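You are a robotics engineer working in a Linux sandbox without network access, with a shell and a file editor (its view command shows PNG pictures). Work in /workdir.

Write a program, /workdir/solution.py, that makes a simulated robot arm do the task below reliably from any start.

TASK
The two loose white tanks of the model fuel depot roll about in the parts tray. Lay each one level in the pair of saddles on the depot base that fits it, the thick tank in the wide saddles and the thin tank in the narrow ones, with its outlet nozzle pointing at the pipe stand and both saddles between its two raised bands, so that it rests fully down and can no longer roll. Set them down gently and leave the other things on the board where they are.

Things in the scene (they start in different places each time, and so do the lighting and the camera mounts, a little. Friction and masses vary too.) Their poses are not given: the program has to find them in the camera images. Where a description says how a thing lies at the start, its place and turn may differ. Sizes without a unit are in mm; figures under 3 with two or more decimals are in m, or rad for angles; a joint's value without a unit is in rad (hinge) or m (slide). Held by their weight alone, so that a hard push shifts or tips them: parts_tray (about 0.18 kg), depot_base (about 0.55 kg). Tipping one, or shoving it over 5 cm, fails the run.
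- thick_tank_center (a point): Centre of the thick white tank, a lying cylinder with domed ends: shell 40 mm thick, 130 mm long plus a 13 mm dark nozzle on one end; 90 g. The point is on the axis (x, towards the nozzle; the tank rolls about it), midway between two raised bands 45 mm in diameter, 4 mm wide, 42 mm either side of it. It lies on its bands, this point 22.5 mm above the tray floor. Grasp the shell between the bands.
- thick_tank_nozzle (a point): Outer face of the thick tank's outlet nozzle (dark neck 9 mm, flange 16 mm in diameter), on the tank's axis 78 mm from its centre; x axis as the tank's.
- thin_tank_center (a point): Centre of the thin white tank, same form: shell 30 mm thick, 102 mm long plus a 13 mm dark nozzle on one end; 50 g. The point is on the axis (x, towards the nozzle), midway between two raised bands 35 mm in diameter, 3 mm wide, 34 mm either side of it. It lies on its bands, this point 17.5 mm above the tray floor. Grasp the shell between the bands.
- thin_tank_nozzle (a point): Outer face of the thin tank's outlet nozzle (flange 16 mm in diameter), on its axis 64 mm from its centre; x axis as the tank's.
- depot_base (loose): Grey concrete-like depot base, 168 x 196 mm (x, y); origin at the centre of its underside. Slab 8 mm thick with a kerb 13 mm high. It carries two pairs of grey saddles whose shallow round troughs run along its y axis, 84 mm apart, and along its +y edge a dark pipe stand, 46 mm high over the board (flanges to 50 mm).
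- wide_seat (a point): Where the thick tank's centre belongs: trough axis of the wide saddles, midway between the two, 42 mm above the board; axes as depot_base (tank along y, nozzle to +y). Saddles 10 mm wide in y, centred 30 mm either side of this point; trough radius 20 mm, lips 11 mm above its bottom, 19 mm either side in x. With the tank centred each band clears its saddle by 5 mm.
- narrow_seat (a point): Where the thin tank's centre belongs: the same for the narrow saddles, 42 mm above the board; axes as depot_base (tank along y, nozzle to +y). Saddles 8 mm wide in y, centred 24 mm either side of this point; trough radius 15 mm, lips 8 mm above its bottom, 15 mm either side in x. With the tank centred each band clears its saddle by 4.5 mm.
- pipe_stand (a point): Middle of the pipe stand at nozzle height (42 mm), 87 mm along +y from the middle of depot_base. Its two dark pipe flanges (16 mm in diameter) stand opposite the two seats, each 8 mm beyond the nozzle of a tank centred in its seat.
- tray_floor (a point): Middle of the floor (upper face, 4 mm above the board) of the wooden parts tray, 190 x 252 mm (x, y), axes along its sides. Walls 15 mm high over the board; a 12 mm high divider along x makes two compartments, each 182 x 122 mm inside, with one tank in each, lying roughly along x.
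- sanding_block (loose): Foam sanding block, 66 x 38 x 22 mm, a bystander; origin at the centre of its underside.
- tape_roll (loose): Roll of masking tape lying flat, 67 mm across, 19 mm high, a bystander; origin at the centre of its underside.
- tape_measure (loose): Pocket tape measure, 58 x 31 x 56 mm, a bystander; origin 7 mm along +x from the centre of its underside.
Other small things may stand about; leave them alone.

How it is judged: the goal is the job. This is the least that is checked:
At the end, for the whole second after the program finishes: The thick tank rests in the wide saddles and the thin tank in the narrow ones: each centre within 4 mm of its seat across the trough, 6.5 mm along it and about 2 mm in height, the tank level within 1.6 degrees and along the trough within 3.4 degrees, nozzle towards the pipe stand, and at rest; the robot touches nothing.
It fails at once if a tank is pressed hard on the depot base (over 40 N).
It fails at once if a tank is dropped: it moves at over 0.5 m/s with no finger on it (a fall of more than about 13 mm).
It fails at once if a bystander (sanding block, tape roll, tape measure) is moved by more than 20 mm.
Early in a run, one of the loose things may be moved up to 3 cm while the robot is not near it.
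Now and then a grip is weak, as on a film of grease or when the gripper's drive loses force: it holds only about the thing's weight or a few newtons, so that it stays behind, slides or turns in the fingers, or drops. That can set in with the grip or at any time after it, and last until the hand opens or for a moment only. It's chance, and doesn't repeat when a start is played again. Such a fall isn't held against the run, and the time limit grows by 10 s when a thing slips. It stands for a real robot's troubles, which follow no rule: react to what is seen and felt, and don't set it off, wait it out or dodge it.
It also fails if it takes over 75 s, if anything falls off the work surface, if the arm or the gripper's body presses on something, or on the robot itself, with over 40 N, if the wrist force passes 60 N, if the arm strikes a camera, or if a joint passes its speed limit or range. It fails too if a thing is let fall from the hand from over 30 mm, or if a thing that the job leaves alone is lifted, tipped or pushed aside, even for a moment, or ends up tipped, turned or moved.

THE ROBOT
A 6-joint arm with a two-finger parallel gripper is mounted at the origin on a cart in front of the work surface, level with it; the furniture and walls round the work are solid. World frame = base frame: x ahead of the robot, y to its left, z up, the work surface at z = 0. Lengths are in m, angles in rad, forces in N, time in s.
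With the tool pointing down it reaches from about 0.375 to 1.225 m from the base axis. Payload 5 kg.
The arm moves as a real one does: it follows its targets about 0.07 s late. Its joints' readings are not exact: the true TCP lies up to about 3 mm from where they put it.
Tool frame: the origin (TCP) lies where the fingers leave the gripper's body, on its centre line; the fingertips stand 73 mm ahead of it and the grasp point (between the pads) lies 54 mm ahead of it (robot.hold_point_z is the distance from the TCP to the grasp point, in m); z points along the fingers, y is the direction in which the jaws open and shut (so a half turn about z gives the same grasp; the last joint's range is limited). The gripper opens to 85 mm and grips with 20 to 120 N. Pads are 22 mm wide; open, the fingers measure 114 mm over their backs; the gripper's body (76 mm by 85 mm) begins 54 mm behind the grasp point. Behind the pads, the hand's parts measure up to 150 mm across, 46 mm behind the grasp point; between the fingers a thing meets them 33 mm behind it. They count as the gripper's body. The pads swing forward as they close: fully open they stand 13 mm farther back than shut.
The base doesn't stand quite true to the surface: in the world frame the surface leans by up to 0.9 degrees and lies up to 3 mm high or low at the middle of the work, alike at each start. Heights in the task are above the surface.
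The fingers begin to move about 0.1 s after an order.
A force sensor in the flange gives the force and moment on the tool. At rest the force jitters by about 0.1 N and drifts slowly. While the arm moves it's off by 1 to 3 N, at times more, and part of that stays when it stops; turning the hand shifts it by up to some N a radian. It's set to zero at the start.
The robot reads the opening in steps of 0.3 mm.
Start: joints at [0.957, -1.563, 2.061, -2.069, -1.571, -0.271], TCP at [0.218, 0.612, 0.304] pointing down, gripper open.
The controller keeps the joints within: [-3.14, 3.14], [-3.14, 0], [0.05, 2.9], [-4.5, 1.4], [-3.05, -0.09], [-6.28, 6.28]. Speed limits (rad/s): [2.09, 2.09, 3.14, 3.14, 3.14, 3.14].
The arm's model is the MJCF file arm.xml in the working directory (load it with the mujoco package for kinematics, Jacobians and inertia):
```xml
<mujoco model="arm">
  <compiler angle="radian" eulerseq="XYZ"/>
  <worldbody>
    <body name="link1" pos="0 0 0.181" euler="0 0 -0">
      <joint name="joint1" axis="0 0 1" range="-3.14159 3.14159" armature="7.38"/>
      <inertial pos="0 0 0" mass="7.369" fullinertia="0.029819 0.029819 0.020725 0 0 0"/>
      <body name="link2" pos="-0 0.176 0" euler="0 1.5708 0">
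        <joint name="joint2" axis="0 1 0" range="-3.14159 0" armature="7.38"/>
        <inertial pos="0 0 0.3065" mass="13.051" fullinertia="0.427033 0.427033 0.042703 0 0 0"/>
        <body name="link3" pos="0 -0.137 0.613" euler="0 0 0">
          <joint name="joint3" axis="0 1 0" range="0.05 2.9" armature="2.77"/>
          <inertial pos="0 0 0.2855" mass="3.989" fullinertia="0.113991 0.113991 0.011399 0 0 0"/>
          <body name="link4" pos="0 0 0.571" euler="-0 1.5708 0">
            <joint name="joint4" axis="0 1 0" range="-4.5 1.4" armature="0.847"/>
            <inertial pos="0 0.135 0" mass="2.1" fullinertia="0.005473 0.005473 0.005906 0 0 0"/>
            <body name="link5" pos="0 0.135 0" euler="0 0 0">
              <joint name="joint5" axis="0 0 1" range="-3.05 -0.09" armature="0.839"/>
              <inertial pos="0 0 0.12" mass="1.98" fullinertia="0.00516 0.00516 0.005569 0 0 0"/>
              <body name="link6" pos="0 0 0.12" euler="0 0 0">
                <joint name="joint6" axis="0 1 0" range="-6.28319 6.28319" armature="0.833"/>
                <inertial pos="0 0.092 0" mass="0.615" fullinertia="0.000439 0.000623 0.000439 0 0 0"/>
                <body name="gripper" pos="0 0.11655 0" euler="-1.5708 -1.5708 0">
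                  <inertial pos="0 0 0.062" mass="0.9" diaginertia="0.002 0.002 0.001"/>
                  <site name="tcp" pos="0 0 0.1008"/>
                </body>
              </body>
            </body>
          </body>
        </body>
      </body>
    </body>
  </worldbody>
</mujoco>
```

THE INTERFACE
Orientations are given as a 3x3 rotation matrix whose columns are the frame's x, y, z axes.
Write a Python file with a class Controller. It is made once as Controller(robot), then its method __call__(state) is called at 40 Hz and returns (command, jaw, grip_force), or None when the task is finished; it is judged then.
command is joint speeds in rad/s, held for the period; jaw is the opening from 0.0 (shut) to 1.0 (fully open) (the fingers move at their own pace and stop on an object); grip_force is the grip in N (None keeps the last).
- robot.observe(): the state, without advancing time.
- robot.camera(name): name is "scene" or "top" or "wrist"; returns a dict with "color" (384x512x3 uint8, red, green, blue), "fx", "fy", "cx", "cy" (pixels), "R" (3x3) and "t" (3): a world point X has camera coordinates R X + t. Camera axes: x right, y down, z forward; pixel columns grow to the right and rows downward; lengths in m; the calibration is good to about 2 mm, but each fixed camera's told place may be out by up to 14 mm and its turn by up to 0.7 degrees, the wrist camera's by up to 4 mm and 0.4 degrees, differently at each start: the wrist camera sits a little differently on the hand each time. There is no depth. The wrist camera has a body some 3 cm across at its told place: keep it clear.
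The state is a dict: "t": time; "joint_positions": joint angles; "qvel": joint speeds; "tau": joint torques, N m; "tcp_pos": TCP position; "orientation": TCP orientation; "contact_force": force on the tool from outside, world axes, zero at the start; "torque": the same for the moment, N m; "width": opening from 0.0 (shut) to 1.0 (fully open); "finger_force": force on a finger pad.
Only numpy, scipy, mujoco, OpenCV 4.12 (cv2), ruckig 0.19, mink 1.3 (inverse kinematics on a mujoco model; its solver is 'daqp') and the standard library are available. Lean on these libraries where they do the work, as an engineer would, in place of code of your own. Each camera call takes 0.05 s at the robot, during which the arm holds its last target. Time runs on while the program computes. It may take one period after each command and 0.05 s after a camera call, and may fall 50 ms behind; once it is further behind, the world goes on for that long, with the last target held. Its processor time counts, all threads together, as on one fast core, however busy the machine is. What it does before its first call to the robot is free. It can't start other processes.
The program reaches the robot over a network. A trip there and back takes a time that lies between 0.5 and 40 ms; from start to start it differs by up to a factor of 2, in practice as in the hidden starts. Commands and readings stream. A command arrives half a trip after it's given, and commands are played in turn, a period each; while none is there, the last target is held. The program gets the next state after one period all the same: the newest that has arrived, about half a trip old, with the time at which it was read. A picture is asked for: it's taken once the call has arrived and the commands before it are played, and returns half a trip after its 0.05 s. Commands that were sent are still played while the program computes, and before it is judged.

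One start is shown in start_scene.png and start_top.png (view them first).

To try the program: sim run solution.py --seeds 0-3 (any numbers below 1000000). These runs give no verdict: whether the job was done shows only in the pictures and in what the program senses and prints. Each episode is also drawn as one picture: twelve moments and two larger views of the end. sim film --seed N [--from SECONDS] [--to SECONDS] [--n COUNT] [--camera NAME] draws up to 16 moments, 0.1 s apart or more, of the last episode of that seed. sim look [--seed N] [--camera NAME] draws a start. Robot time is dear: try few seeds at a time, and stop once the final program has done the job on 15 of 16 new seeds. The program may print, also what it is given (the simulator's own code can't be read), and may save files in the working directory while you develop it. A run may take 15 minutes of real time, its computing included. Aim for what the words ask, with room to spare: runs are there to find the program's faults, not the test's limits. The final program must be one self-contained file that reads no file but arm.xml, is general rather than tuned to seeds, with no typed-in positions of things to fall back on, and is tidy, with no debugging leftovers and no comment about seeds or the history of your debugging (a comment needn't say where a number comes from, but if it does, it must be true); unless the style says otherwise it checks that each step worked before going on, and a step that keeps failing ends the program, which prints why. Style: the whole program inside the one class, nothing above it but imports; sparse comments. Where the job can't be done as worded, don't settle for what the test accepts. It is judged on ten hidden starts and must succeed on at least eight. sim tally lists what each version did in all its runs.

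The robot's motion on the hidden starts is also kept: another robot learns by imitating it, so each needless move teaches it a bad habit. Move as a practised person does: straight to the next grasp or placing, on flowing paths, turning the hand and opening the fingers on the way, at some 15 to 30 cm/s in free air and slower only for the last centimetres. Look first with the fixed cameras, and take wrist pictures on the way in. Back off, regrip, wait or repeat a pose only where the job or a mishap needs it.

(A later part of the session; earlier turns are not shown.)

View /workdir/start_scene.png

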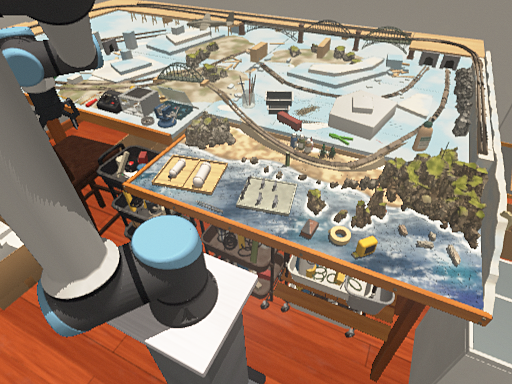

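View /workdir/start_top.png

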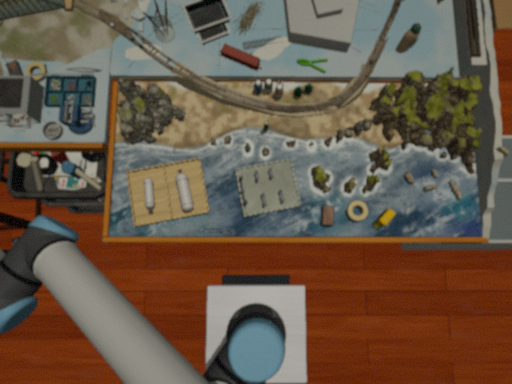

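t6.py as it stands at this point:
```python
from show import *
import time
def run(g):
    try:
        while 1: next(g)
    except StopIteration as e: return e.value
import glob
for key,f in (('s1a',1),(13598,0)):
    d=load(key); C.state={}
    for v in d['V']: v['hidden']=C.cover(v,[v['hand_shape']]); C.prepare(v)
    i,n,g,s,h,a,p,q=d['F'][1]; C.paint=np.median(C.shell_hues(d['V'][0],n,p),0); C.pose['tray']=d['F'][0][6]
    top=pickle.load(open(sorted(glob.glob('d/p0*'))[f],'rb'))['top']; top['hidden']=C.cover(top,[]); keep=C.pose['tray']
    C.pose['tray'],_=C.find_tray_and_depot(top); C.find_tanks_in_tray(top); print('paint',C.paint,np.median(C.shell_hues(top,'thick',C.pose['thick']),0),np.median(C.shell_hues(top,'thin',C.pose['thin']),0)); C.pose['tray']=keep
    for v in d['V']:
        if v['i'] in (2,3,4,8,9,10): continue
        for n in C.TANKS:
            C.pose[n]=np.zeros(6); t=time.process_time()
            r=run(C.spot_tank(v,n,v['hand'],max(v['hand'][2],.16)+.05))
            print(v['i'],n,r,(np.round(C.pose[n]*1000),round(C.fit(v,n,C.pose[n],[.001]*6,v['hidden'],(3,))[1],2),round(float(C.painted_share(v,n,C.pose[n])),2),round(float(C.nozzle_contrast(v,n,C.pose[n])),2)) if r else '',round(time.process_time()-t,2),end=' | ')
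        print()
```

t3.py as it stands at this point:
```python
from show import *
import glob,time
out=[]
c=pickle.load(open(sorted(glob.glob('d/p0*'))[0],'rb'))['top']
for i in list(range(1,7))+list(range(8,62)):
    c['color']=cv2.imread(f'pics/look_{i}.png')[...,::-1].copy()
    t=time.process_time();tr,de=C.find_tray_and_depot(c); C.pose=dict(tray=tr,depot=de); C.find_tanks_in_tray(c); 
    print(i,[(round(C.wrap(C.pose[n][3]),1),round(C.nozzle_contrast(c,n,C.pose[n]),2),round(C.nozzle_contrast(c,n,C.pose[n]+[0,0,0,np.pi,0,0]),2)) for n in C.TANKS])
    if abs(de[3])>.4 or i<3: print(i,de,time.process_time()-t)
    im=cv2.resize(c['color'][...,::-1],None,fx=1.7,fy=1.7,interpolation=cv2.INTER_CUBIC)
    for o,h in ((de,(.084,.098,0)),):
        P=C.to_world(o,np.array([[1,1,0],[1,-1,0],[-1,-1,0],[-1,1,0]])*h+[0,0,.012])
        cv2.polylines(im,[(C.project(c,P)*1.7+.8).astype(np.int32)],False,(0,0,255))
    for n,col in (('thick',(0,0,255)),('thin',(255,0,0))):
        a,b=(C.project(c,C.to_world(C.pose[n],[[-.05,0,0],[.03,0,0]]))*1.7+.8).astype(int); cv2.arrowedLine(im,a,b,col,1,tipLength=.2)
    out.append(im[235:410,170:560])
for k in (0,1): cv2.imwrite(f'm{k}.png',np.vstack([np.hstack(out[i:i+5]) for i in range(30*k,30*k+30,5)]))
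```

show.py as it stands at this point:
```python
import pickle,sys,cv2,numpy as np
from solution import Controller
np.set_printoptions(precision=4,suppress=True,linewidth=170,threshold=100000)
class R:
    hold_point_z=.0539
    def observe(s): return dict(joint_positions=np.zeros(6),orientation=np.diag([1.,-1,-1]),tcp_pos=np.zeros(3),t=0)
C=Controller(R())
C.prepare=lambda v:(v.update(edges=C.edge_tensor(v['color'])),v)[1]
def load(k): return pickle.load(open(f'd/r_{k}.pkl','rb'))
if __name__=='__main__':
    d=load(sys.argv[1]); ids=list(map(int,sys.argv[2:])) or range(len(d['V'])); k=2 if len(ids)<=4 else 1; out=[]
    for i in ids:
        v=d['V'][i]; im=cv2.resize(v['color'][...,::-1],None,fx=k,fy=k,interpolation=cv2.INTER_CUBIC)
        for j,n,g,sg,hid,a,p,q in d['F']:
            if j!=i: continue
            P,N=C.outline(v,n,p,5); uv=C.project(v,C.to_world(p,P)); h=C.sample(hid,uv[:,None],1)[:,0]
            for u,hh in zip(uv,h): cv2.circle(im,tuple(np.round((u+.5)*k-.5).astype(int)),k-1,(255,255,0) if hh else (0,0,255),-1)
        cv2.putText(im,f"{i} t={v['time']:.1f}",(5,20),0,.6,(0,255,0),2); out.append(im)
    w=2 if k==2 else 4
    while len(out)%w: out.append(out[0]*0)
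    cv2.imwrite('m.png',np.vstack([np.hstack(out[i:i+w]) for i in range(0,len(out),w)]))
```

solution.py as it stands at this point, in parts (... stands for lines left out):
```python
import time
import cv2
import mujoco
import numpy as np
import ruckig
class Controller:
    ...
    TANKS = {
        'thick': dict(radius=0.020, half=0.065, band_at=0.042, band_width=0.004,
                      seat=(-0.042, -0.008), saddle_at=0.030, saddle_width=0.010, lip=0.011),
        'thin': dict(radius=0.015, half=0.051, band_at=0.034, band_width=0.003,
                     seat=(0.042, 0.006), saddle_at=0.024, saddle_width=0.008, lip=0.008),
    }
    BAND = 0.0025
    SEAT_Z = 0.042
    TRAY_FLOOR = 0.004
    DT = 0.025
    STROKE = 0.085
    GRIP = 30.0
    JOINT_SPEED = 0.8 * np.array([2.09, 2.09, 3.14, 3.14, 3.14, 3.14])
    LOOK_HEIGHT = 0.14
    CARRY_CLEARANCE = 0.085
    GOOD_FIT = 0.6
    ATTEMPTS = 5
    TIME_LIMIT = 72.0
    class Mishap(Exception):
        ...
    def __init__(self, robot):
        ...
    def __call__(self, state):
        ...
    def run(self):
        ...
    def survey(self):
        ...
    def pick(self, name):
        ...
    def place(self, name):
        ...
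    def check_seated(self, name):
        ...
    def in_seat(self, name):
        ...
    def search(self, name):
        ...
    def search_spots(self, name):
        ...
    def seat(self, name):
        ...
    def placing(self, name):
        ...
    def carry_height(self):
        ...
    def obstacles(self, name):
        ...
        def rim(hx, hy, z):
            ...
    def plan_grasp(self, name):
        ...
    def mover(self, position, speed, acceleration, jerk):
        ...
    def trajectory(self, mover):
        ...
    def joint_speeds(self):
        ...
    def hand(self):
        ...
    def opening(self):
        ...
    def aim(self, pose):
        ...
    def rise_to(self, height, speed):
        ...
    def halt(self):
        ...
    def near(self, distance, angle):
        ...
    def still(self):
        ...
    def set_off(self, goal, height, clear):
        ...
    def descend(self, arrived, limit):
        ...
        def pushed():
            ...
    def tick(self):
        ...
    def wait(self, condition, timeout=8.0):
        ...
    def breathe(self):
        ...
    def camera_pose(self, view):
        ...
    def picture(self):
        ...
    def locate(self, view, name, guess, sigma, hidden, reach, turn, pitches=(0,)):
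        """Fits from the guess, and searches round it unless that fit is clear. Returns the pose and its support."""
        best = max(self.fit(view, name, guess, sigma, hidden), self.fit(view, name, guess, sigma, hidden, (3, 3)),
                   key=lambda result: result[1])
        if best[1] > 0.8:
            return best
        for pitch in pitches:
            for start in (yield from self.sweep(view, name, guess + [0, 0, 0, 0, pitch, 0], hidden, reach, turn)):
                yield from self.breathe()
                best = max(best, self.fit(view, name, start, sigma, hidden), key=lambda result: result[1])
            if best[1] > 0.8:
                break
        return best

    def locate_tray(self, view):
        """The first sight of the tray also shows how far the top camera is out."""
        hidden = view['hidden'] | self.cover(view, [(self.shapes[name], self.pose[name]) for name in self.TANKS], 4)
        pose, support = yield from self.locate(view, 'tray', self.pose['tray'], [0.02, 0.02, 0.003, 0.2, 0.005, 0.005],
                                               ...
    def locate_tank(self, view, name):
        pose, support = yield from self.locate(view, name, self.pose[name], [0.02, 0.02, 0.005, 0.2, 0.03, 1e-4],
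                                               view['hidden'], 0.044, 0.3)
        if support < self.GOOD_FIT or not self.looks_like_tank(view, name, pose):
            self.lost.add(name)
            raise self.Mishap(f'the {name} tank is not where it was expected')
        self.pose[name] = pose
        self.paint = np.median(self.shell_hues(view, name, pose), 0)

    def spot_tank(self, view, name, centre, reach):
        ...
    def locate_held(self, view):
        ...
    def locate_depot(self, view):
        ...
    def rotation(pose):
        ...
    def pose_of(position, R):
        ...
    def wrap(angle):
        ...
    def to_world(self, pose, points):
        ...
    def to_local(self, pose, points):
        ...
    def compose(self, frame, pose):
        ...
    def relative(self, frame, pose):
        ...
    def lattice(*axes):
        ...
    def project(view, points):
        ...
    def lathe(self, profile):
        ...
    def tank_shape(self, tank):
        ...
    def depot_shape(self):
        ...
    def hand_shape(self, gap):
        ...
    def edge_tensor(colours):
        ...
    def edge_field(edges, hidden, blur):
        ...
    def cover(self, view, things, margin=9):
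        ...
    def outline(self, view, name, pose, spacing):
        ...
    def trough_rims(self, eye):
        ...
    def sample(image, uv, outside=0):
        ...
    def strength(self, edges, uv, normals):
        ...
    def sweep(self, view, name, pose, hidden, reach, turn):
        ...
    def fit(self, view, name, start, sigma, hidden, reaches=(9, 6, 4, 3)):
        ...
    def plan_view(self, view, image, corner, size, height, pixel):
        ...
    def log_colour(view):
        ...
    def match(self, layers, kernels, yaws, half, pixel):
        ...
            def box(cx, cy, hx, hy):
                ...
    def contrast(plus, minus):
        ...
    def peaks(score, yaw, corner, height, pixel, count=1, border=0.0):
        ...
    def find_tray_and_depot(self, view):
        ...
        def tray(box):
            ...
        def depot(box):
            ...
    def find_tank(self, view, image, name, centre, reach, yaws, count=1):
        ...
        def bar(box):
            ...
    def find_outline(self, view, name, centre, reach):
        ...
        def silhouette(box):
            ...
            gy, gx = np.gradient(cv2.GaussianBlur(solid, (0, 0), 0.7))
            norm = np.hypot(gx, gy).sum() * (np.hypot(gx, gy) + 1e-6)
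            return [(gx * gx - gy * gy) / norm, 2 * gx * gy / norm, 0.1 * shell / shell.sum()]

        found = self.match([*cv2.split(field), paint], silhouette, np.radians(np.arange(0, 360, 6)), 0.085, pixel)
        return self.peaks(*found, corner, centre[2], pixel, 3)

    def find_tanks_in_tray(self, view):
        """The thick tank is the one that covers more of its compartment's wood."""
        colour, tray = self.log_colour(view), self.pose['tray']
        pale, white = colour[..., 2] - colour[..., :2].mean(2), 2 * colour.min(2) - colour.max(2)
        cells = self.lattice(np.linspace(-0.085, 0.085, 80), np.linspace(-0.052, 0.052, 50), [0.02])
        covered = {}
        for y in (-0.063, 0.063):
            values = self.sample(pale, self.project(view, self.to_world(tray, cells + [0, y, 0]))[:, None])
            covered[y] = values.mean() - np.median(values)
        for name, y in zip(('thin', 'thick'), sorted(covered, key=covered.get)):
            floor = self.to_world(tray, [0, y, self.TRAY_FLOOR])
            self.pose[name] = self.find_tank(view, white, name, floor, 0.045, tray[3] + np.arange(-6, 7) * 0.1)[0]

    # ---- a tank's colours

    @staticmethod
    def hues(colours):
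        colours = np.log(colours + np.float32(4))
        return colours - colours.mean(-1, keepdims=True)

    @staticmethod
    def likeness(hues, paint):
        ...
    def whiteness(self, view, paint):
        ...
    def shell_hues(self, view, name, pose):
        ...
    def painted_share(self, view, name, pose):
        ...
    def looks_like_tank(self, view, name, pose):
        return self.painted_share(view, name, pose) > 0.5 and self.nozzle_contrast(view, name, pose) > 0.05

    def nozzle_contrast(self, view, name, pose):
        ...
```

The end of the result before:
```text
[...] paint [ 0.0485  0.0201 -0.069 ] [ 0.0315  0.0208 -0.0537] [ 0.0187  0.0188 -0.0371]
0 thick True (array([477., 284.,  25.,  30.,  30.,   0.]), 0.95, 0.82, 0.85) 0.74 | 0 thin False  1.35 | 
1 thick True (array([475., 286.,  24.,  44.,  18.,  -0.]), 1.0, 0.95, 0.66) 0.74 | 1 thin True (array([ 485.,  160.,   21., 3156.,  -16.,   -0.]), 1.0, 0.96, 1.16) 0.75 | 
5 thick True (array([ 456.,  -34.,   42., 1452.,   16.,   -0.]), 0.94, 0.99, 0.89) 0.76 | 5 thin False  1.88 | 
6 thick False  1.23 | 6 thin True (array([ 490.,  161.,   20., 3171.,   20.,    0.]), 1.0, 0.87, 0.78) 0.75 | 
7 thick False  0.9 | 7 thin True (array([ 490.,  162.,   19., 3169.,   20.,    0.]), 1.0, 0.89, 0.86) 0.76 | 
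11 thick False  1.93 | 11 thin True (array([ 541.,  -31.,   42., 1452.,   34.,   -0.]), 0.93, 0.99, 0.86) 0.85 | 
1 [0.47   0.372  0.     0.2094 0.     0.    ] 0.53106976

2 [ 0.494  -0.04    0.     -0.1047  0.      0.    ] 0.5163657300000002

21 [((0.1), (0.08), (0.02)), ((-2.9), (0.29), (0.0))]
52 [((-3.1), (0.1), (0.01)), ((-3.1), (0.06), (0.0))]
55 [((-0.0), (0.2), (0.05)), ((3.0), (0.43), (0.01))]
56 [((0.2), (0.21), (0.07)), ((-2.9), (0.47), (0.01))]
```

```bash
cd /workdir; python - <<'E'
s=open('solution.py').read()
def rep(a,b):
    global s
    assert s.count(a)==1,(a,s.count(a)); s=s.replace(a,b)
rep("""            if best[1] > 0.8:
                break
        return best
""","""            if best[1] > 0.8:
                break
        if 0.5 < best[1] < 0.9:
            sight = np.r_[self.camera_pose(view)[:3] - best[0][:3], 0, 0, 0]
            for start in [best[0] + nearer * sight for nearer in (-0.04, 0.04, 0.08)]:
                yield from self.breathe()
                best = max(best, self.fit(view, name, start, sigma, hidden, (5, 4, 3)), key=lambda result: result[1])
        return best
""")
rep("""        pose, support = yield from self.locate(view, name, self.pose[name], [0.02, 0.02, 0.005, 0.2, 0.03, 1e-4],
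                                               view['hidden'], 0.044, 0.3)
        if support < self.GOOD_FIT or not self.looks_like_tank(view, name, pose):
            self.lost.add(name)
            raise self.Mishap(f'the {name} tank is not where it was expected')
        self.pose[name] = pose
        self.paint = np.median(self.shell_hues(view, name, pose), 0)
""","""        for turn in (0, np.pi):
            pose, support = yield from self.locate(view, name, self.pose[name] + [0, 0, 0, turn, 0, 0],
                                                   [0.02, 0.02, 0.005, 0.2, 0.03, 1e-4], view['hidden'], 0.044, 0.3)
            if support > self.GOOD_FIT and self.looks_like_tank(view, name, pose):
                self.pose[name] = pose
                self.paint = np.median(self.shell_hues(view, name, pose), 0)
                return
        self.lost.add(name)
        raise self.Mishap(f'the {name} tank is not where it was expected')
""")
rep("self.nozzle_contrast(view, name, pose) > 0.05","self.nozzle_contrast(view, name, pose) > 0.09")
open('solution.py','w').write(s)
E
for k in 1.3 1.6; do sed "s/2 \* colour.min(2) - colour.max(2)/$k * colour.min(2) - colour.max(2)/" solution.py > solb.py; sed 's/from solution/from solb/' show.py > showb.py; echo $k; sed 's/from show/from showb/' t3.py > t3b.py; python t3b.py | sed 's/np.float[0-9]*//g' | python -c "
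import sys
for l in sys.stdin:
    i,r=l.split(' ',1)
    try: r=eval(r)
    except: continue
    if min(a[1]-a[2] for a in r)<.17 or abs(r[0][0])>.6: print(l,end='')"; done;  python t6.py | grep -E "^1[1238] "
```

```text
1.3
21 [((0.1), (0.08), (0.02)), ((-2.9), (0.29), (0.0))]
52 [((-3.1), (0.27), (0.01)), ((-3.1), (0.06), (0.0))]
56 [((0.2), (0.21), (0.07)), ((-2.9), (0.47), (0.01))]
1.6
21 [((0.1), (0.08), (0.02)), ((-2.9), (0.29), (0.0))]
52 [((-3.1), (0.1), (0.01)), ((-3.1), (0.06), (0.0))]
55 [((-0.0), (0.2), (0.05)), ((3.0), (0.43), (0.01))]
56 [((0.2), (0.21), (0.07)), ((-2.9), (0.47), (0.01))]
11 thick True (array([ 424.,  316.,   42., 1782.,   15.,    0.]), 0.96, 0.87, 0.33) 2.12 | 11 thin False  2.37 | 
12 thick True (array([ 423.,  314.,   36., 1759.,  -41.,    0.]), 0.85, 0.9, 0.41) 1.77 | 12 thin True (array([ 504.,  346.,   36., 1778.,  128.,    0.]), 0.8, 0.9, 0.29) 1.82 | 
13 thick True (array([ 424.,  310.,   26., 8081.,   79.,   -0.]), 0.86, 0.93, 0.29) 3.31 | 13 thin True (array([ 506.,  339.,   14., 8065.,   53.,   -0.]), 0.79, 0.94, 0.23) 3.18 | 
18 thick True (array([ 423.,  309.,   24., 8086.,  101.,   -0.]), 0.82, 0.93, 0.29) 3.27 | 18 thin True (array([ 507.,  339.,   14., 8065.,   31.,   -0.]), 0.83, 0.94, 0.23) 3.09 | 
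11 thick False  2.21 | 11 thin True (array([ 541.,  -31.,   42., 1452.,   34.,   -0.]), 0.93, 0.99, 0.86) 0.96 |
```

```bash
cd /workdir; python - <<'E'
s=open('solution.py').read()
a=s.index("    def find_tanks_in_tray"); b=s.index("    # ---- a tank's colours")
s=s[:a]+'''    def find_tanks_in_tray(self, view):
        """One tank lies in each compartment; the thick one leaves less wood in a footprint of its size."""
        colour, tray = self.log_colour(view), self.pose['tray']
        pale, white = colour[..., 2] - colour[..., :2].mean(2), 1.3 * colour.min(2) - colour.max(2)
        footprint = self.lattice(np.linspace(-0.06, 0.06, 40), np.linspace(-0.02, 0.02, 15), [0])

        def find(name, y):
            floor = self.to_world(tray, [0, y, self.TRAY_FLOOR])
            return self.find_tank(view, white, name, floor, 0.045, tray[3] + np.arange(-6, 7) * 0.1)[0]

        def filled(y):
            return self.sample(pale, self.project(view, self.to_world(find('thick', y), footprint))[:, None]).mean()

        y = max(-0.063, 0.063, key=filled)
        self.pose['thick'], self.pose['thin'] = find('thick', y), find('thin', -y)

'''+s[b:]
open('solution.py','w').write(s)
E
python t3.py | sed 's/np.float[0-9]*//g' | python -c "
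import sys
for l in sys.stdin:
    i,r=l.split(' ',1)
    try: r=eval(r)
    except: continue
    if min(a[1]-a[2] for a in r)<.17 or abs(r[0][0])>.6: print(l,end='')"; python mkdbg.py; sim run dbg.py --seeds 51,11,20,23 2>&1 | cut -c1-130
```

```text
21 [((0.1), (0.08), (0.02)), ((-2.9), (0.29), (0.0))]
56 [((0.2), (0.21), (0.07)), ((-2.9), (0.47), (0.01))]
seed 51: ran (14.84 s, 2.33 s of it while the program computed)
  peaks (forces smoothed over 0.04 s; joint_speed as a share of its limit): {'wrist_N': 5.12, 'joint_speed': 0.51}
  printed:
    1.93-2.06 v0 z0.141 tray q=1.00 [494.3 280.3  -5.5  18.4  -0.7   0.3] 
    1.93-2.06 v0 z0.141 thick q=0.99 [491.4 345.8  21.7  94.3  -0.1   0. ] noz 0.96
    1.93-2.06 v0 z0.141 thick q=0.98 [ 491.5  345.8   21.7 3236.1    0.5   -0. ] noz 0.65
    2.1 s, thick tank: the thick tank is not where it was expected
    2.73-2.73 v1 z0.160 thick q=1.00 [491.2 345.5  20.7  92.6  26.6   0. ] noz 0.80
    2.73-2.73 v2 z0.160 tray q=1.00 [494.4 280.   -5.6  19.9  -1.1   0.2] 
    2.73-2.73 v2 z0.160 thick q=1.00 [491.2 345.5  20.6  92.9  27.7   0. ] noz 0.81
    3.98-3.98 v3 z0.149 thick q=1.00 [491.1 345.4  20.6  93.2  28.4   0. ] noz 0.82
    5.73-5.73 v4 z0.048 thick* q=0.98 [-1.2  1.3 -0.6  3.  17.4 -0. ] noz 0.90
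    7.26-7.26 v5 z0.103 thick* q=0.94 [-1.2  1.3 -0.4  3.3  8.3 -0. ] noz 0.35
    7.26-7.43 v5 z0.103 depot q=0.83 [493.2 -17.9  -5.5 -38.9   0.2  -1.2] 
    8.01-8.01 v6 z0.085 thick* q=0.92 [-1.2  1.3 -0.4  3.4 12.  -0. ] noz 0.65
    8.01-8.01 v6 z0.085 depot q=0.83 [491.5 -18.   -4.3 -37.5   0.9  -1.2] 
    9.03 descend touched=True lim=2.0 1.3
    9.51-9.74 v7 z0.053 depot q=0.72 [491.4 -17.9  -4.1 -37.5   1.7  -1.4] 
    9.51-9.74 v7 z0.053 thick q=0.95 [-0.1 -0.6  0.8  3.2  7.7 -1.8] noz 0.78
    10.79-10.79 v8 z0.140 tray q=0.92 [494.8 275.  -14.8  22.8   0.8  -0.1] 
    10.79-10.79 v8 z0.140 thin q=1.00 [ 502.1  216.1   15.5 3230.6    9.4    0. ] noz 0.81
    10.79-10.79 v8 z0.140 thin q=0.90 [ 502.1  216.1   15.6 6371.9   -7.1    0. ] noz 0.03
    10.8 s, thin tank: the thin tank is not where it was expected
    11.82-11.82 v9 z0.160 thin q=1.00 [ 502.7  215.3   15.4 3238.1   27.9   -0. ] noz 0.76
    11.82-11.82 v10 z0.160 tray q=0.91 [495.9 271.9 -17.2  20.1   1.5  -1.5] 
    11.82-11.82 v10 z0.160 thin q=1.00 [ 502.7  215.3   15.4 3237.6   29.9   -0. ] noz 0.75
    13.19-13.19 v11 z0.128 thin q=1.00 [ 502.7  215.1   15.5 3234.5   29.4   -0. ] noz 0.75
    Traceback (most recent call last):
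      File "/workdir/dbg.py", line 848, in __call__
        try: o=super().__call__(st)
               ~~~~~~~~~~~~~~~~^^^^
      File "/workdir/dbg.py", line 73, in __call__
        return self.joint_speeds(), min(self.gap / self.STROKE, 1.0), self.GRIP
               ~~~~~~~~~~~~~~~~~^^
      File "/workdir/dbg.py", line 292, in joint_speeds
        self.trajectory(mover).at_time(self.DT)
        ~~~~~~~~~~~~~~~^^^^^^^
      File "/workdir/dbg.py", line 285, in trajectory
        ruckig.Ruckig(mover.degrees_of_freedom).calculate(mover, path)
        ~~~~~~~~~~~~~~~~~~~~~~~~~~~~~~~~~~~~~~~~~~~~~~~~~^^^^^^^^^^^^^
    ruckig.RuckigError: 
    [ruckig] error in step 2 in dof: 2 for t sync: 0.000000 input: 
    inp.synchronization = Synchronization.Phase
    inp.current_position = [0.5027235099895884, 0.2151124289380912, 3.234514975639674]
    inp.current_velocity = [-2.232574785991417e-19, -1.165313158567659e-19, 3.115219874222886e-13]
    inp.current_acceleration = [-6.938893903907228e-18, -1.040834085586084e-17, -3.726864599315304e-13]
    inp.target_position = [0.5027235099895884, 0.2151124289380911, 3.234514975639669]
    inp.target_velocity = [0, 0, 0]
    inp.target_acceleration = [0, 0, 0]
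    inp.max_velocity = [0.25, 0.25, 1.8]
    inp.max_acceleration = [0.7, 0.7, 4.5]
    inp.max_jerk = [5, 5, 30]
    inp.max_position = [inf, inf, inf]
    inp.min_position = [-inf, -inf, -inf]
    
    key 77747
seed 11: ran (37.87 s, 0.57 s of it while the program computed)
  peaks (forces smoothed over 0.04 s; joint_speed as a share of its limit): {'wrist_N': 14.83, 'joint_speed': 0.73}
  printed:
    1.90-2.02 v0 z0.142 tray q=0.98 [493.6 316.1  -0.   -3.7   0.    0.1] 
    1.90-2.02 v0 z0.142 thin q=0.84 [ 483.5  383.4   20.1 3107.     0.6   -0. ] noz 0.50
    2.38-2.38 v1 z0.117 thin q=0.97 [ 479.1  384.2   17.9 3086.2    1.3    0. ] noz 0.48
    2.38-2.38 v2 z0.111 thin q=1.00 [ 478.5  384.1   18.1 3085.5    9.     0. ] noz 0.50
    3.90-3.90 v3 z0.050 thin* q=0.98 [ 1.4 -0.8 -6.7  6.4 21.4  0. ] noz 0.63
    5.53-5.53 v4 z0.110 thin* q=0.91 [ 1.4 -0.8 -7.   4.6  9.4 -0. ] noz 0.40
    5.53-5.71 v4 z0.110 depot q=0.65 [ 460.8   30.1   -2.  -206.2    0.2   -1.2] 
    5.53-5.76 v4 z0.110 depot q=0.83 [ 458.7   27.8  -17.6 2932.9    0.3   -0.9] 
    8.36-8.36 v5 z0.079 thin* q=0.91 [ 1.5 -0.9 -6.7  6.1 22.  -0. ] noz 0.48
    8.36-8.53 v5 z0.079 depot q=0.48 [ 459.8   29.4  -18.4 2946.7    0.3   -0.8] 
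    8.36-8.61 v5 z0.079 depot q=0.89 [ 461.3   36.5  -18.6 6086.2    0.3   -1.1] 
    10.76-10.76 v6 z0.053 thin* q=0.93 [ 1.2 -0.8 -7.4  4.4  9.5 -0. ] noz 0.71
    10.76-10.98 v6 z0.053 depot q=0.59 [ 462.9   38.5  -11.5 6079.     0.3   -1.4] 
    10.76-11.06 v6 z0.053 depot q=0.85 [ 452.5   33.6  -11.4 9220.     0.2   -1. ] 
    13.21-13.21 v7 z0.054 thin* q=0.92 [ 1.5 -0.8 -7.   4.1 15.  -0. ] noz 0.47
    13.21-13.44 v7 z0.054 depot q=0.55 [ 440.6   36.4  -10.5 9305.1    0.3   -1.1] 
    13.21-13.44 v7 z0.054 depot q=0.83 [  440.6    36.4   -10.6 12446.7     0.2    -1. ] 
    15.54-15.54 v8 z0.061 thin* q=0.88 [ 1.3 -0.8 -7.2  3.8 10.1 -0. ] noz 0.71
    15.54-15.77 v8 z0.061 depot q=0.70 [  441.8    31.5    -7.9 12433.3     0.3    -0.4] 
    15.54-15.77 v8 z0.061 depot q=0.85 [  441.8    31.7    -7.9 15575.2     0.4     0.9] 
    17.89-17.89 v9 z0.061 thin* q=0.93 [ 1.5 -0.8 -7.1  4.5 13.   0. ] noz 0.46
    17.89-18.12 v9 z0.061 depot q=0.51 [  448.4    35.9    -9.2 15588.5     0.1     1. ] 
    17.89-18.12 v9 z0.061 depot q=0.81 [  448.4    36.     -9.3 18730.1     0.1     0.6] 
    20.3 s, thin tank: it keeps shifting in the fingers
    20.64-20.64 v10 z0.090 thin* q=0.84 [ 1.3 -0.8 -7.5  4.2 12.4  0. ] noz 0.45
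    20.64-20.64 v11 z0.095 thin* q=0.83 [ 1.3 -0.8 -7.4  4.5 12.1  0. ] noz 0.46
    20.64-20.90 v11 z0.095 depot q=0.75 [  440.9    31.1    -9.  18720.2     0.2     0.7] 
    20.64-20.90 v11 z0.095 depot q=0.88 [  440.9    31.3    -8.9 21862.6     0.3     1.7] 
    23.38-23.38 v12 z0.088 thin* q=0.94 [ 1.5 -0.8 -6.7  4.8 15.5  0. ] noz 0.60
    23.38-23.57 v12 z0.088 depot q=0.54 [  448.5    35.7   -11.7 21864.8     0.1     1.3] 
    23.38-23.57 v12 z0.088 depot q=0.87 [  448.5    35.7   -11.7 25006.6     0.1     1.1] 
    25.73-25.73 v13 z0.062 thin* q=0.89 [ 1.3 -0.8 -7.5  4.9 12.1  0. ] noz 0.55
    25.73-25.95 v13 z0.062 depot q=0.70 [  441.1    31.1    -8.2 25012.      0.3     1.9] 
    25.73-25.95 v13 z0.062 depot q=0.87 [  441.     31.3    -8.1 28153.8     0.4     2.5] 
    28.10-28.10 v14 z0.060 thin* q=0.95 [ 1.4 -0.8 -7.   4.2 12.7 -0. ] noz 0.37
    28.10-28.31 v14 z0.060 depot q=0.42 [  446.9    28.4    -9.5 28142.4     0.3     2.5] 
    28.10-28.38 v14 z0.060 depot q=0.85 [  440.9    36.5    -7.3 31284.1     0.2     1.5] 
    30.53-30.53 v15 z0.064 thin* q=0.89 [ 1.3 -0.8 -7.4  4.6  8.9  0. ] noz 0.70
    30.53-30.76 v15 z0.064 depot q=0.73 [  441.4    31.2    -8.1 31294.4     0.3     2.2] 
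    30.53-30.76 v15 z0.064 depot q=0.87 [  441.4    31.3    -8.  34436.5     0.4     3.2] 
    32.91-32.91 v16 z0.064 thin* q=0.94 [ 1.4 -0.8 -7.   4.4 14.   0. ] noz 0.52
    32.91-33.11 v16 z0.064 depot q=0.44 [  446.9    28.4    -9.8 34425.1     0.4     3.2] 
    32.91-33.18 v16 z0.064 depot q=0.86 [  440.9    36.4    -7.8 37567.5     0.3     2.2] 
    35.3 s, thin tank: it keeps shifting in the fingers
    35.73-35.73 v17 z0.092 thin* q=0.84 [ 1.3 -0.8 -7.3  5.2 10.4  0. ] noz 0.70
    35.73-35.73 v18 z0.097 thin* q=0.85 [ 1.3 -0.8 -7.2  5.2 11.4  0. ] noz 0.70
    35.73-35.99 v18 z0.097 depot q=0.88 [  445.9    30.4    -1.9 37574.5     0.4     0.7] 
    36.22-36.22 v19 z0.097 thin* q=0.85 [ 1.3 -0.8 -7.2  5.3  9.7  0. ] noz 0.69
    36.22-36.22 v19 z0.097 depot q=0.88 [  445.7    30.1    -3.1 37571.      0.2    -0.9] 
    Traceback (most recent call last):
      File "/workdir/dbg.py", line 848, in __call__
        try: o=super().__call__(st)
               ~~~~~~~~~~~~~~~~^^^^
      File "/workdir/dbg.py", line 73, in __call__
        return self.joint_speeds(), min(self.gap / self.STROKE, 1.0), self.GRIP
               ~~~~~~~~~~~~~~~~~^^
      File "/workdir/dbg.py", line 292, in joint_speeds
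        self.trajectory(mover).at_time(self.DT)
        ~~~~~~~~~~~~~~~^^^^^^^
      File "/workdir/dbg.py", line 285, in trajectory
        ruckig.Ruckig(mover.degrees_of_freedom).calculate(mover, path)
        ~~~~~~~~~~~~~~~~~~~~~~~~~~~~~~~~~~~~~~~~~~~~~~~~~^^^^^^^^^^^^^
    ruckig.RuckigError: 
    [ruckig] error in step 2 in dof: 1 for t sync: 0.000000 input: 
    inp.synchronization = Synchronization.Phase
    inp.current_position = [0.4872282082816974, 0.02959917731831255, 1.437952809202063]
    inp.current_velocity = [-2.162183398199684e-20, 2.831955690419575e-16, 2.015558217416565e-18]
    inp.current_acceleration = [-1.63691957153111e-18, 0, 9.064985312619357e-18]
    inp.target_position = [0.4872282082816974, 0.02959917731831254, 1.437952809202063]
    inp.target_velocity = [0, 0, 0]
    inp.target_acceleration = [0, 0, 0]
    inp.max_velocity = [0.25, 0.25, 1.8]
    inp.max_acceleration = [0.7, 0.7, 4.5]
    inp.max_jerk = [5, 5, 30]
    inp.max_position = [inf, inf, inf]
    inp.min_position = [-inf, -inf, -inf]
    
    key 68044
seed 20: ran (17.41 s, 0.54 s of it while the program computed)
  peaks (forces smoothed over 0.04 s; joint_speed as a share of its limit): {'wrist_N': 19.58, 'joint_speed': 0.6}
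  printed:
    1.89-2.02 v0 z0.142 tray q=1.00 [488.3 272.9  -0.2  99.3   0.5  -1.1] 
    1.89-2.02 v0 z0.142 thick q=1.00 [477.  338.4  27.5  90.4   0.3   0. ] noz 0.88
    2.44-2.44 v1 z0.107 thick q=1.00 [476.3 337.7  27.5  88.4   6.1   0. ] noz 0.38
    3.83-3.83 v2 z0.054 thick* q=1.00 [-0.3 -0.1 -2.7  0.7 15.5 -0. ] noz 0.53
    5.33-5.33 v3 z0.110 thick* q=0.99 [-0.2 -0.1 -3.   0.5 10.4 -0. ] noz 0.47
    5.33-5.55 v3 z0.110 depot q=0.63 [  475.6   -55.      0.8 -3043.     -0.2    -0.8] 
    5.33-5.60 v3 z0.110 depot q=0.89 [474.9 -47.2   1.  100.8  -0.1  -1. ] 
    8.00-8.00 v4 z0.095 thick* q=0.95 [-0.2 -0.  -2.7  1.1 13.2 -0. ] noz 0.28
    8.00-8.00 v4 z0.095 depot q=0.87 [473.1 -46.1   0.5 100.4   0.3  -2.8] 
    8.93 descend touched=True lim=2.0 1.3
    9.40-9.40 v5 z0.059 depot q=0.83 [473.  -45.8   0.9  99.3   1.4  -5. ] 
    9.40-9.40 v5 z0.059 thick q=0.99 [-0.7 -0.5  1.1  1.6  3.1 -1.3] noz 0.31
    10.57-10.57 v6 z0.140 tray q=1.00 [485.8 271.6  -0.6 100.1   0.7  -1.3] 
    10.57-10.57 v6 z0.140 thin q=1.00 [ 497.2  213.    21.9 3344.8    5.5    0. ] noz 0.51
    10.90-10.90 v7 z0.129 thin q=1.00 [ 497.6  212.9   22.1 3346.2    9.8    0. ] noz 0.48
    12.43-12.43 v8 z0.056 thin* q=0.99 [ 1.   0.1 -7.6  0.4 14.1  0. ] noz 0.75
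    13.56-13.56 v9 z0.111 thin* q=0.98 [ 0.9  0.2 -7.6 -1.4 15.1  0. ] noz 0.25
    13.56-13.56 v9 z0.111 depot q=0.90 [474.1 -47.1   1.   99.1   1.4  -6. ] 
    14.03-14.03 v10 z0.099 thin* q=0.94 [ 0.9  0.2 -7.7 -1.4 17.3 -0. ] noz 0.46
    14.03-14.03 v10 z0.099 depot q=0.85 [473.5 -46.9   1.1  99.9   1.7  -6.2] 
    15.16 descend touched=True lim=2.0 -0.9
    15.63-15.83 v11 z0.062 depot q=0.80 [473.3 -46.5   1.2  99.9   1.9  -6.6] 
    15.63-15.83 v11 z0.062 thick q=1.00 [-0.6 -1.1  1.8  7.7 16.2 -1.9] noz 0.40
    15.63-15.83 v11 z0.062 thin q=0.97 [-0.5 -0.3 -0.3  2.4 12.  -1.8] noz 0.28
    Both tanks are seated.
    key 78248
seed 23: ran (16.23 s, 0.56 s of it while the program computed)
  peaks (forces smoothed over 0.04 s; joint_speed as a share of its limit): {'wrist_N': 15.11, 'joint_speed': 0.67}
  printed:
    2.81-2.81 v0 z0.140 tray q=1.00 [ 485.2   34.3   -0.  -204.9    0.     0.1] 
    2.81-2.81 v0 z0.140 thin q=1.00 [ 493.8  106.5   24.1 2850.3    6.1   -0. ] noz 0.75
    3.32-3.32 v1 z0.108 thin q=1.00 [ 492.6  106.8   24.1 2849.    11.5   -0. ] noz 0.85
    4.69-4.69 v2 z0.056 thin* q=0.99 [ 0.7 -0.2 -7.5 -1.1 24.2 -0. ] noz 0.98
    5.67-5.67 v3 z0.110 thin* q=0.98 [ 0.8 -0.2 -7.5 -1.4 21.2  0. ] noz 0.41
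    5.67-5.87 v3 z0.110 depot q=0.84 [ 479.5  306.     1.3 -109.     0.    -1.8] 
    6.34-6.34 v4 z0.080 thin* q=0.94 [ 0.7 -0.1 -7.8 -2.  16.  -0. ] noz 0.72
    6.34-6.34 v4 z0.080 depot q=0.89 [ 479.2  306.     1.4 -109.8   -0.3   -2.8] 
    7.33 descend touched=True lim=2.0 -0.3
    7.80-7.80 v5 z0.063 depot q=0.89 [ 479.1  306.2    1.6 -109.5   -0.2   -3.5] 
    7.80-7.80 v5 z0.063 thin q=0.94 [-0.2 -0.  -0.9  0.6  7.2  0.4] noz 0.70
    9.20-9.20 v6 z0.140 tray q=1.00 [ 483.1   37.4    2.5 -205.9    1.3   -0.9] 
    9.20-9.32 v6 z0.140 thick q=1.00 [ 480.4  -21.3   29.9 -154.8    9.8   -0. ] noz 0.64
    9.57-9.57 v7 z0.123 thick q=1.00 [ 479.6  -20.9   29.5 -153.8    9.7   -0. ] noz 0.97
    11.07-11.07 v8 z0.056 thick* q=1.00 [-0.4 -0.3 -2.   0.6 21.6 -0. ] noz 1.00
    12.48-12.48 v9 z0.111 thick* q=0.99 [-0.3 -0.2 -2.3 -0.2 14.4 -0. ] noz 0.57
    12.48-12.48 v9 z0.111 depot q=0.99 [ 479.1  306.2    1.8 -111.9   -0.3   -4. ] 
    13.01-13.01 v10 z0.096 thick* q=0.97 [-0.4 -0.2 -2.2 -0.9 10.8 -0. ] noz 0.57
    13.01-13.01 v10 z0.096 depot q=0.83 [ 479.6  306.4    1.9 -108.6   -0.3   -4.4] 
    13.98 descend touched=True lim=2.0 0.8
    14.46-14.46 v11 z0.059 depot q=0.82 [ 479.3  306.6    2.2 -109.6   -0.2   -5.3] 
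    14.46-14.46 v11 z0.059 thick q=0.96 [-0.3  0.1 -0.3  0.4  1.7  0.4] noz 0.50
    14.46-14.46 v11 z0.059 thin q=0.98 [-0.1  0.1  0.5 -5.6  8.6  0.3] noz 0.81
    Both tanks are seated.
    key 28608
seed 11 drawn, picture: /workdir/pics/film_11_11.png
seed 20 drawn, picture: /workdir/pics/film_11_20.png
seed 23 drawn, picture: /workdir/pics/film_11_23.png
seed 51 drawn, picture: /workdir/pics/film_11_51.png
4 run
```

```bash
cd /workdir; cat > t7.py <<'E'
from show import *
out=[]
for k,i in ((68044,4),(68044,18),(78248,3),(77747,7)):
    d=load(k); v=C.prepare(d['V'][i]); e=np.sqrt(v['edges'][...,0]+v['edges'][...,2])
    h=np.clip(128+900*(lambda x:x-np.median(x[100:200,150:300],(0,1)))(C.hues(v['color'])),0,255).astype(np.uint8)
    out.append(np.hstack([v['color'][...,::-1],h,cv2.cvtColor(np.clip(e*255/.025,0,255).astype(np.uint8),cv2.COLOR_GRAY2BGR)]))
cv2.imwrite('m.png',cv2.resize(np.vstack(out),None,fx=1.25,fy=1.25))
E
python t7.py
```

View /workdir/m.png

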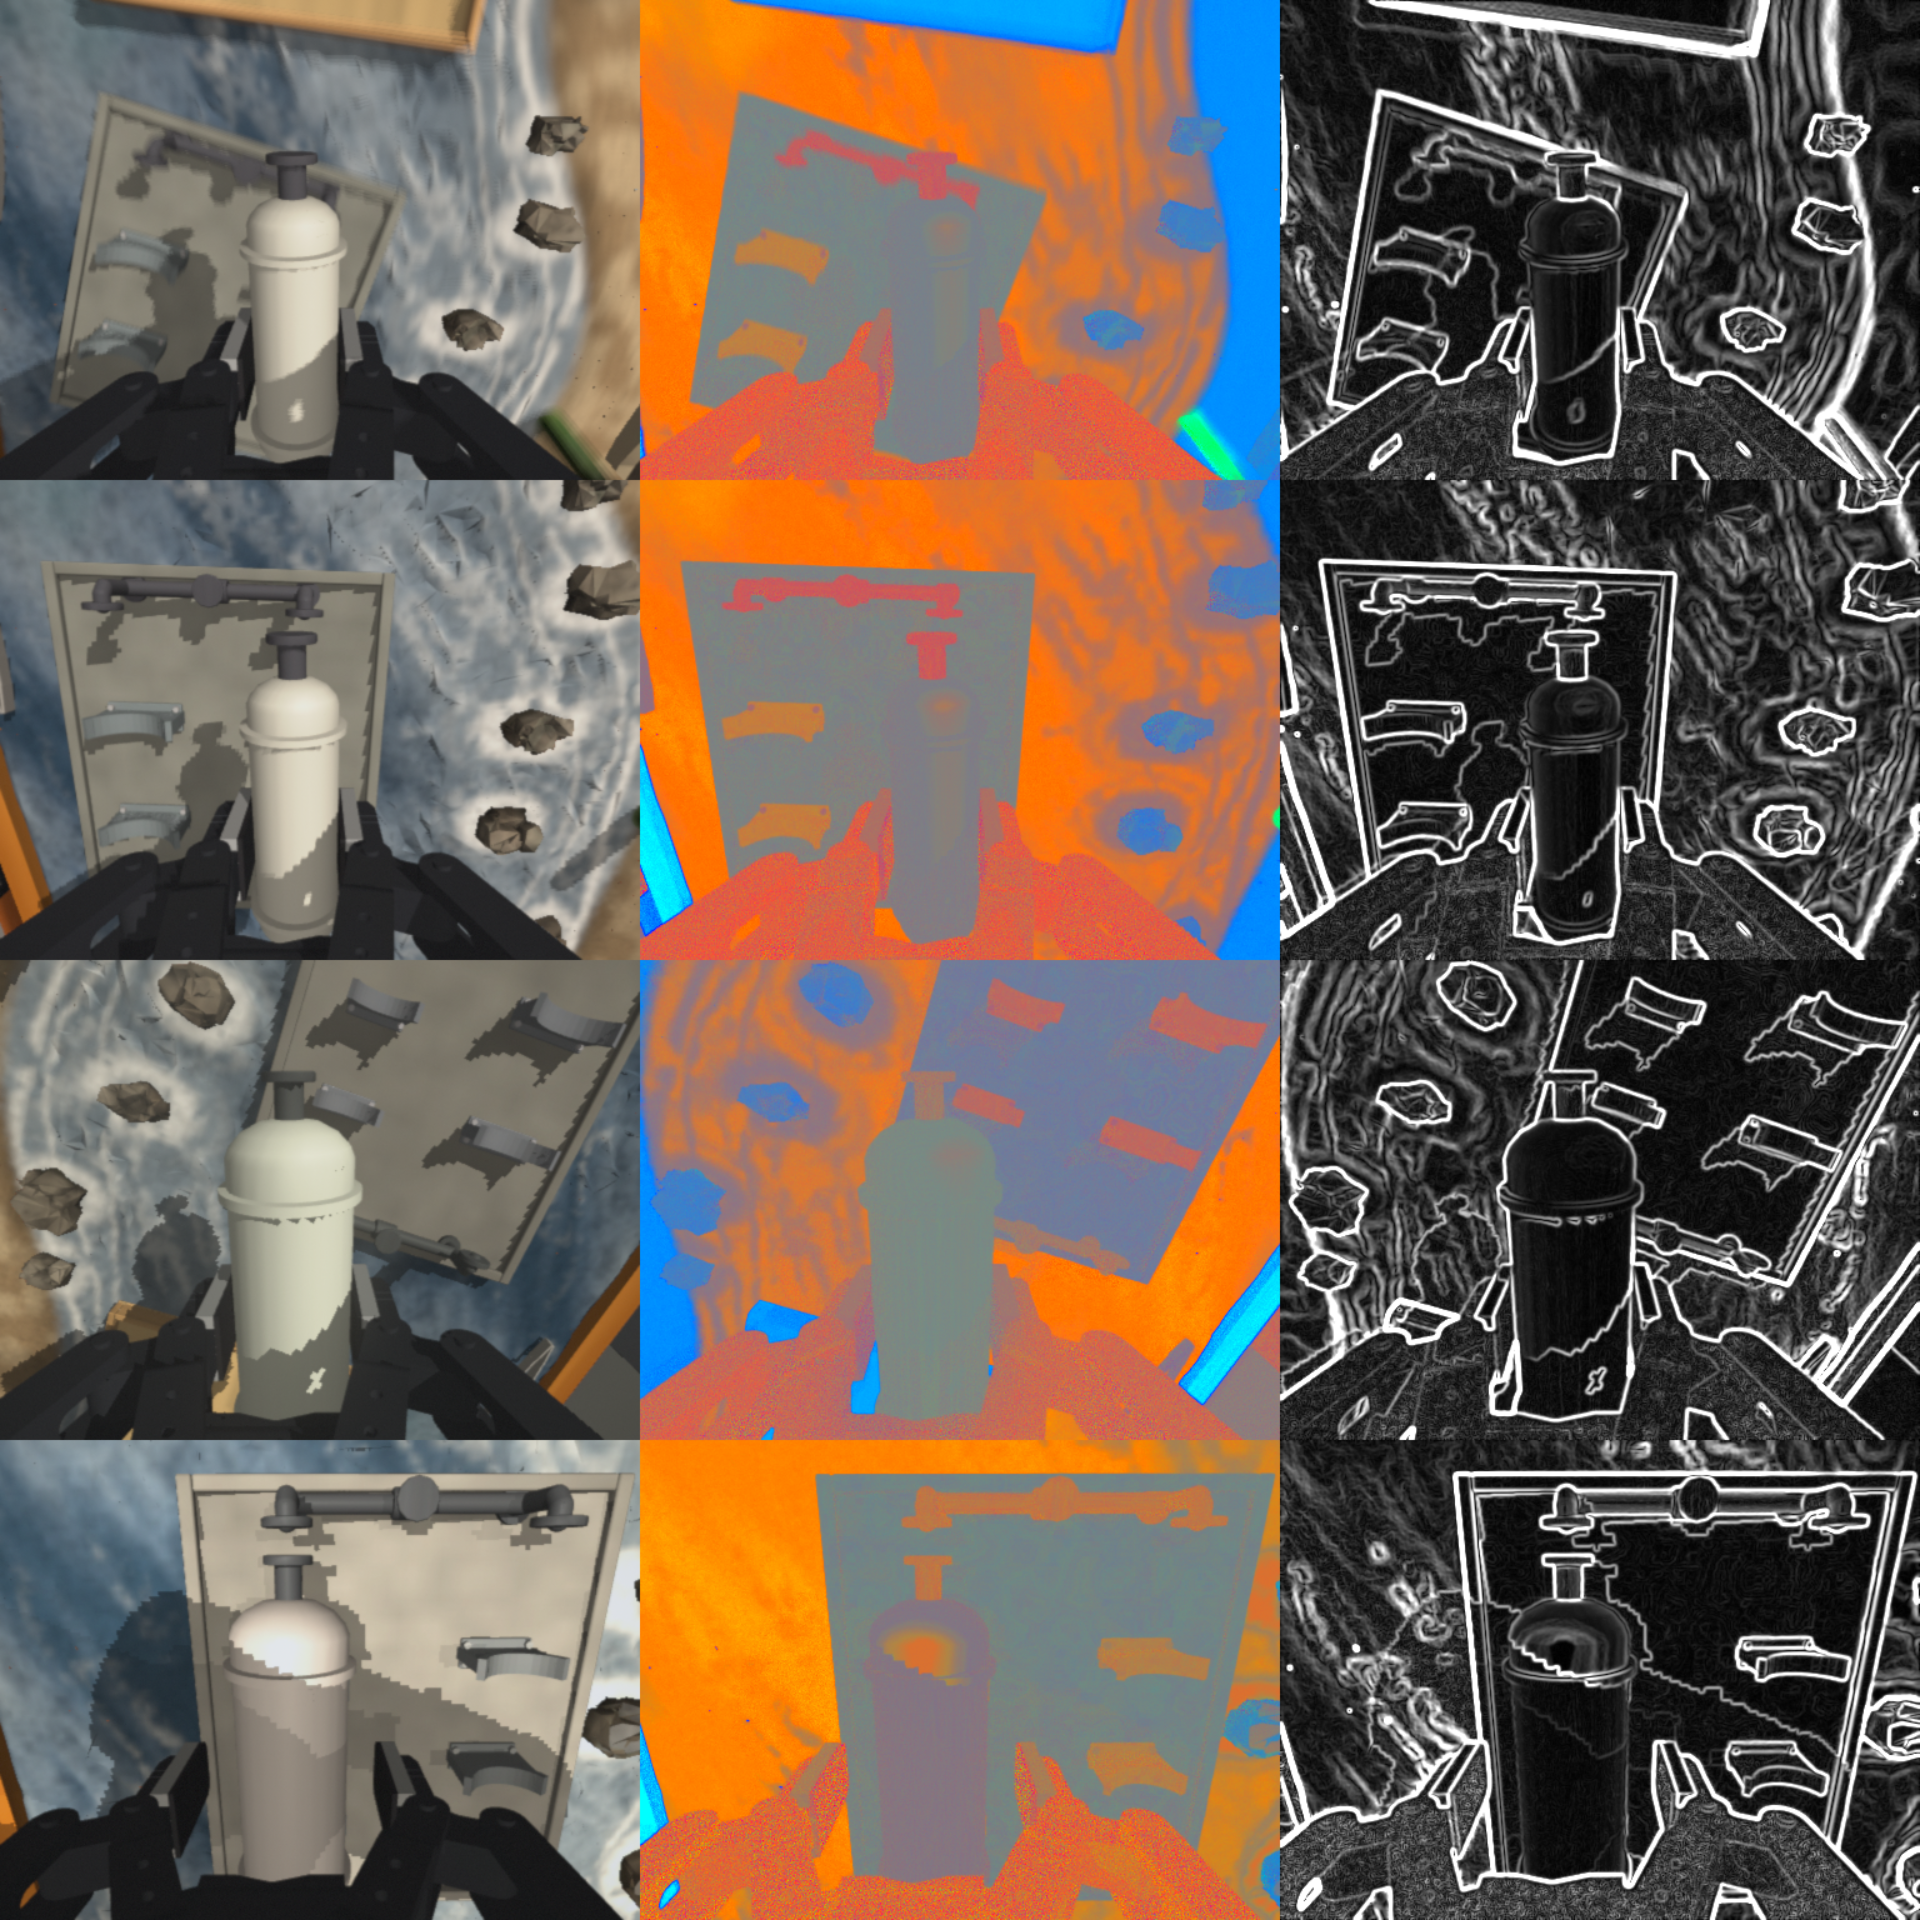

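```bash
cd /workdir; cat > t8.py <<'E'
from show import *
import glob
c=pickle.load(open(sorted(glob.glob('d/p0*'))[0],'rb'))['top']
res={}
def kern(box):
    slab, inner = box(0, 0, 0.084, 0.098), box(0, 0, 0.076, 0.09)
    saddles = sum(box(t['seat'][0], t['seat'][1] + y, t['radius'], t['saddle_width'] / 2) for t in C.TANKS.values() for y in (-t['saddle_at'], t['saddle_at']))
    pipe = box(0, 0.087, 0.05, 0.005)
    plain = np.clip(inner - saddles - pipe, 0, 1)
    return slab,inner,saddles,pipe,plain
for i in list(range(1,7))+list(range(8,62)):
    c['color']=cv2.imread(f'pics/look_{i}.png')[...,::-1].copy()
    de=C.find_tray_and_depot(c)[1]; px=.002; corner=de[:2]-.16
    plan=C.plan_view(c,C.log_colour(c),corner,(.32,.32),.02,px)
    blue,light=plan[...,2]-plan[...,:2].mean(2),plan.mean(2)
    H=plan-light[...,None]; ref=np.median(H[45:115,45:115],(0,1)); Hs=cv2.GaussianBlur(H,(0,0),1)
    dist=np.linalg.norm(Hs-ref,axis=2); bl=Hs[...,2]-ref[2]
    def both(layers,k):
        o=[]
        for fl in (0,np.pi):
            s,_=C.match(layers,k,de[3]+fl+np.arange(-2,3)*.04,.135,px); o.append(s[70:91,70:91].max())
        return (o[0]-o[1])/o[0]
    def k1(box):
        slab,inner,sad,pipe,plain=kern(box); return [C.contrast(sad,plain)+C.contrast(pipe,plain)+C.contrast(box(0,0,.094,.108)-slab,slab)]
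    def k2(box):
        slab,inner,sad,pipe,plain=kern(box); return [C.contrast(sad,plain)+C.contrast(pipe,plain),C.contrast(box(0,0,.094,.108)-slab,slab)]
    def k3(box):
        slab,inner,sad,pipe,plain=kern(box); return [C.contrast(sad,plain)+C.contrast(pipe,plain),C.contrast(box(0,0,.094,.108)-slab,slab),C.contrast(pipe,plain)]
    res[i]=[de[3],both([np.clip(dist,0,.05)],k1),both([np.clip(bl,-.01,.04),np.clip(dist,0,.06)],k2),both([np.clip(bl,-.01,.04),np.clip(dist,0,.06),-.04*light],k3),both([np.clip(bl,-.01,.04),np.clip(dist,0,.06),-.1*light],k3)]
R=np.array(list(res.values())); print(np.sort(R[:,1:],0)[:8]); print(np.array(list(res))[np.argsort(R[:,1:],0)[:4]]); print(abs(R[:,0]).max())
E
python t8.py
```

```text
[[0.1413 0.1393 0.2032 0.2386]
 [0.1594 0.1542 0.234  0.2473]
 [0.1617 0.1561 0.2353 0.2529]
 [0.1764 0.1621 0.2377 0.2597]
 [0.1885 0.1753 0.245  0.2698]
 [0.1885 0.1809 0.2525 0.3063]
 [0.1949 0.1866 0.2529 0.3122]
 [0.1953 0.1939 0.2573 0.3155]]
[[ 6 15 15 24]
 [50  6  6 61]
 [16 16 55 12]
 [55 60 49 49]]
0.3141592653589793
```

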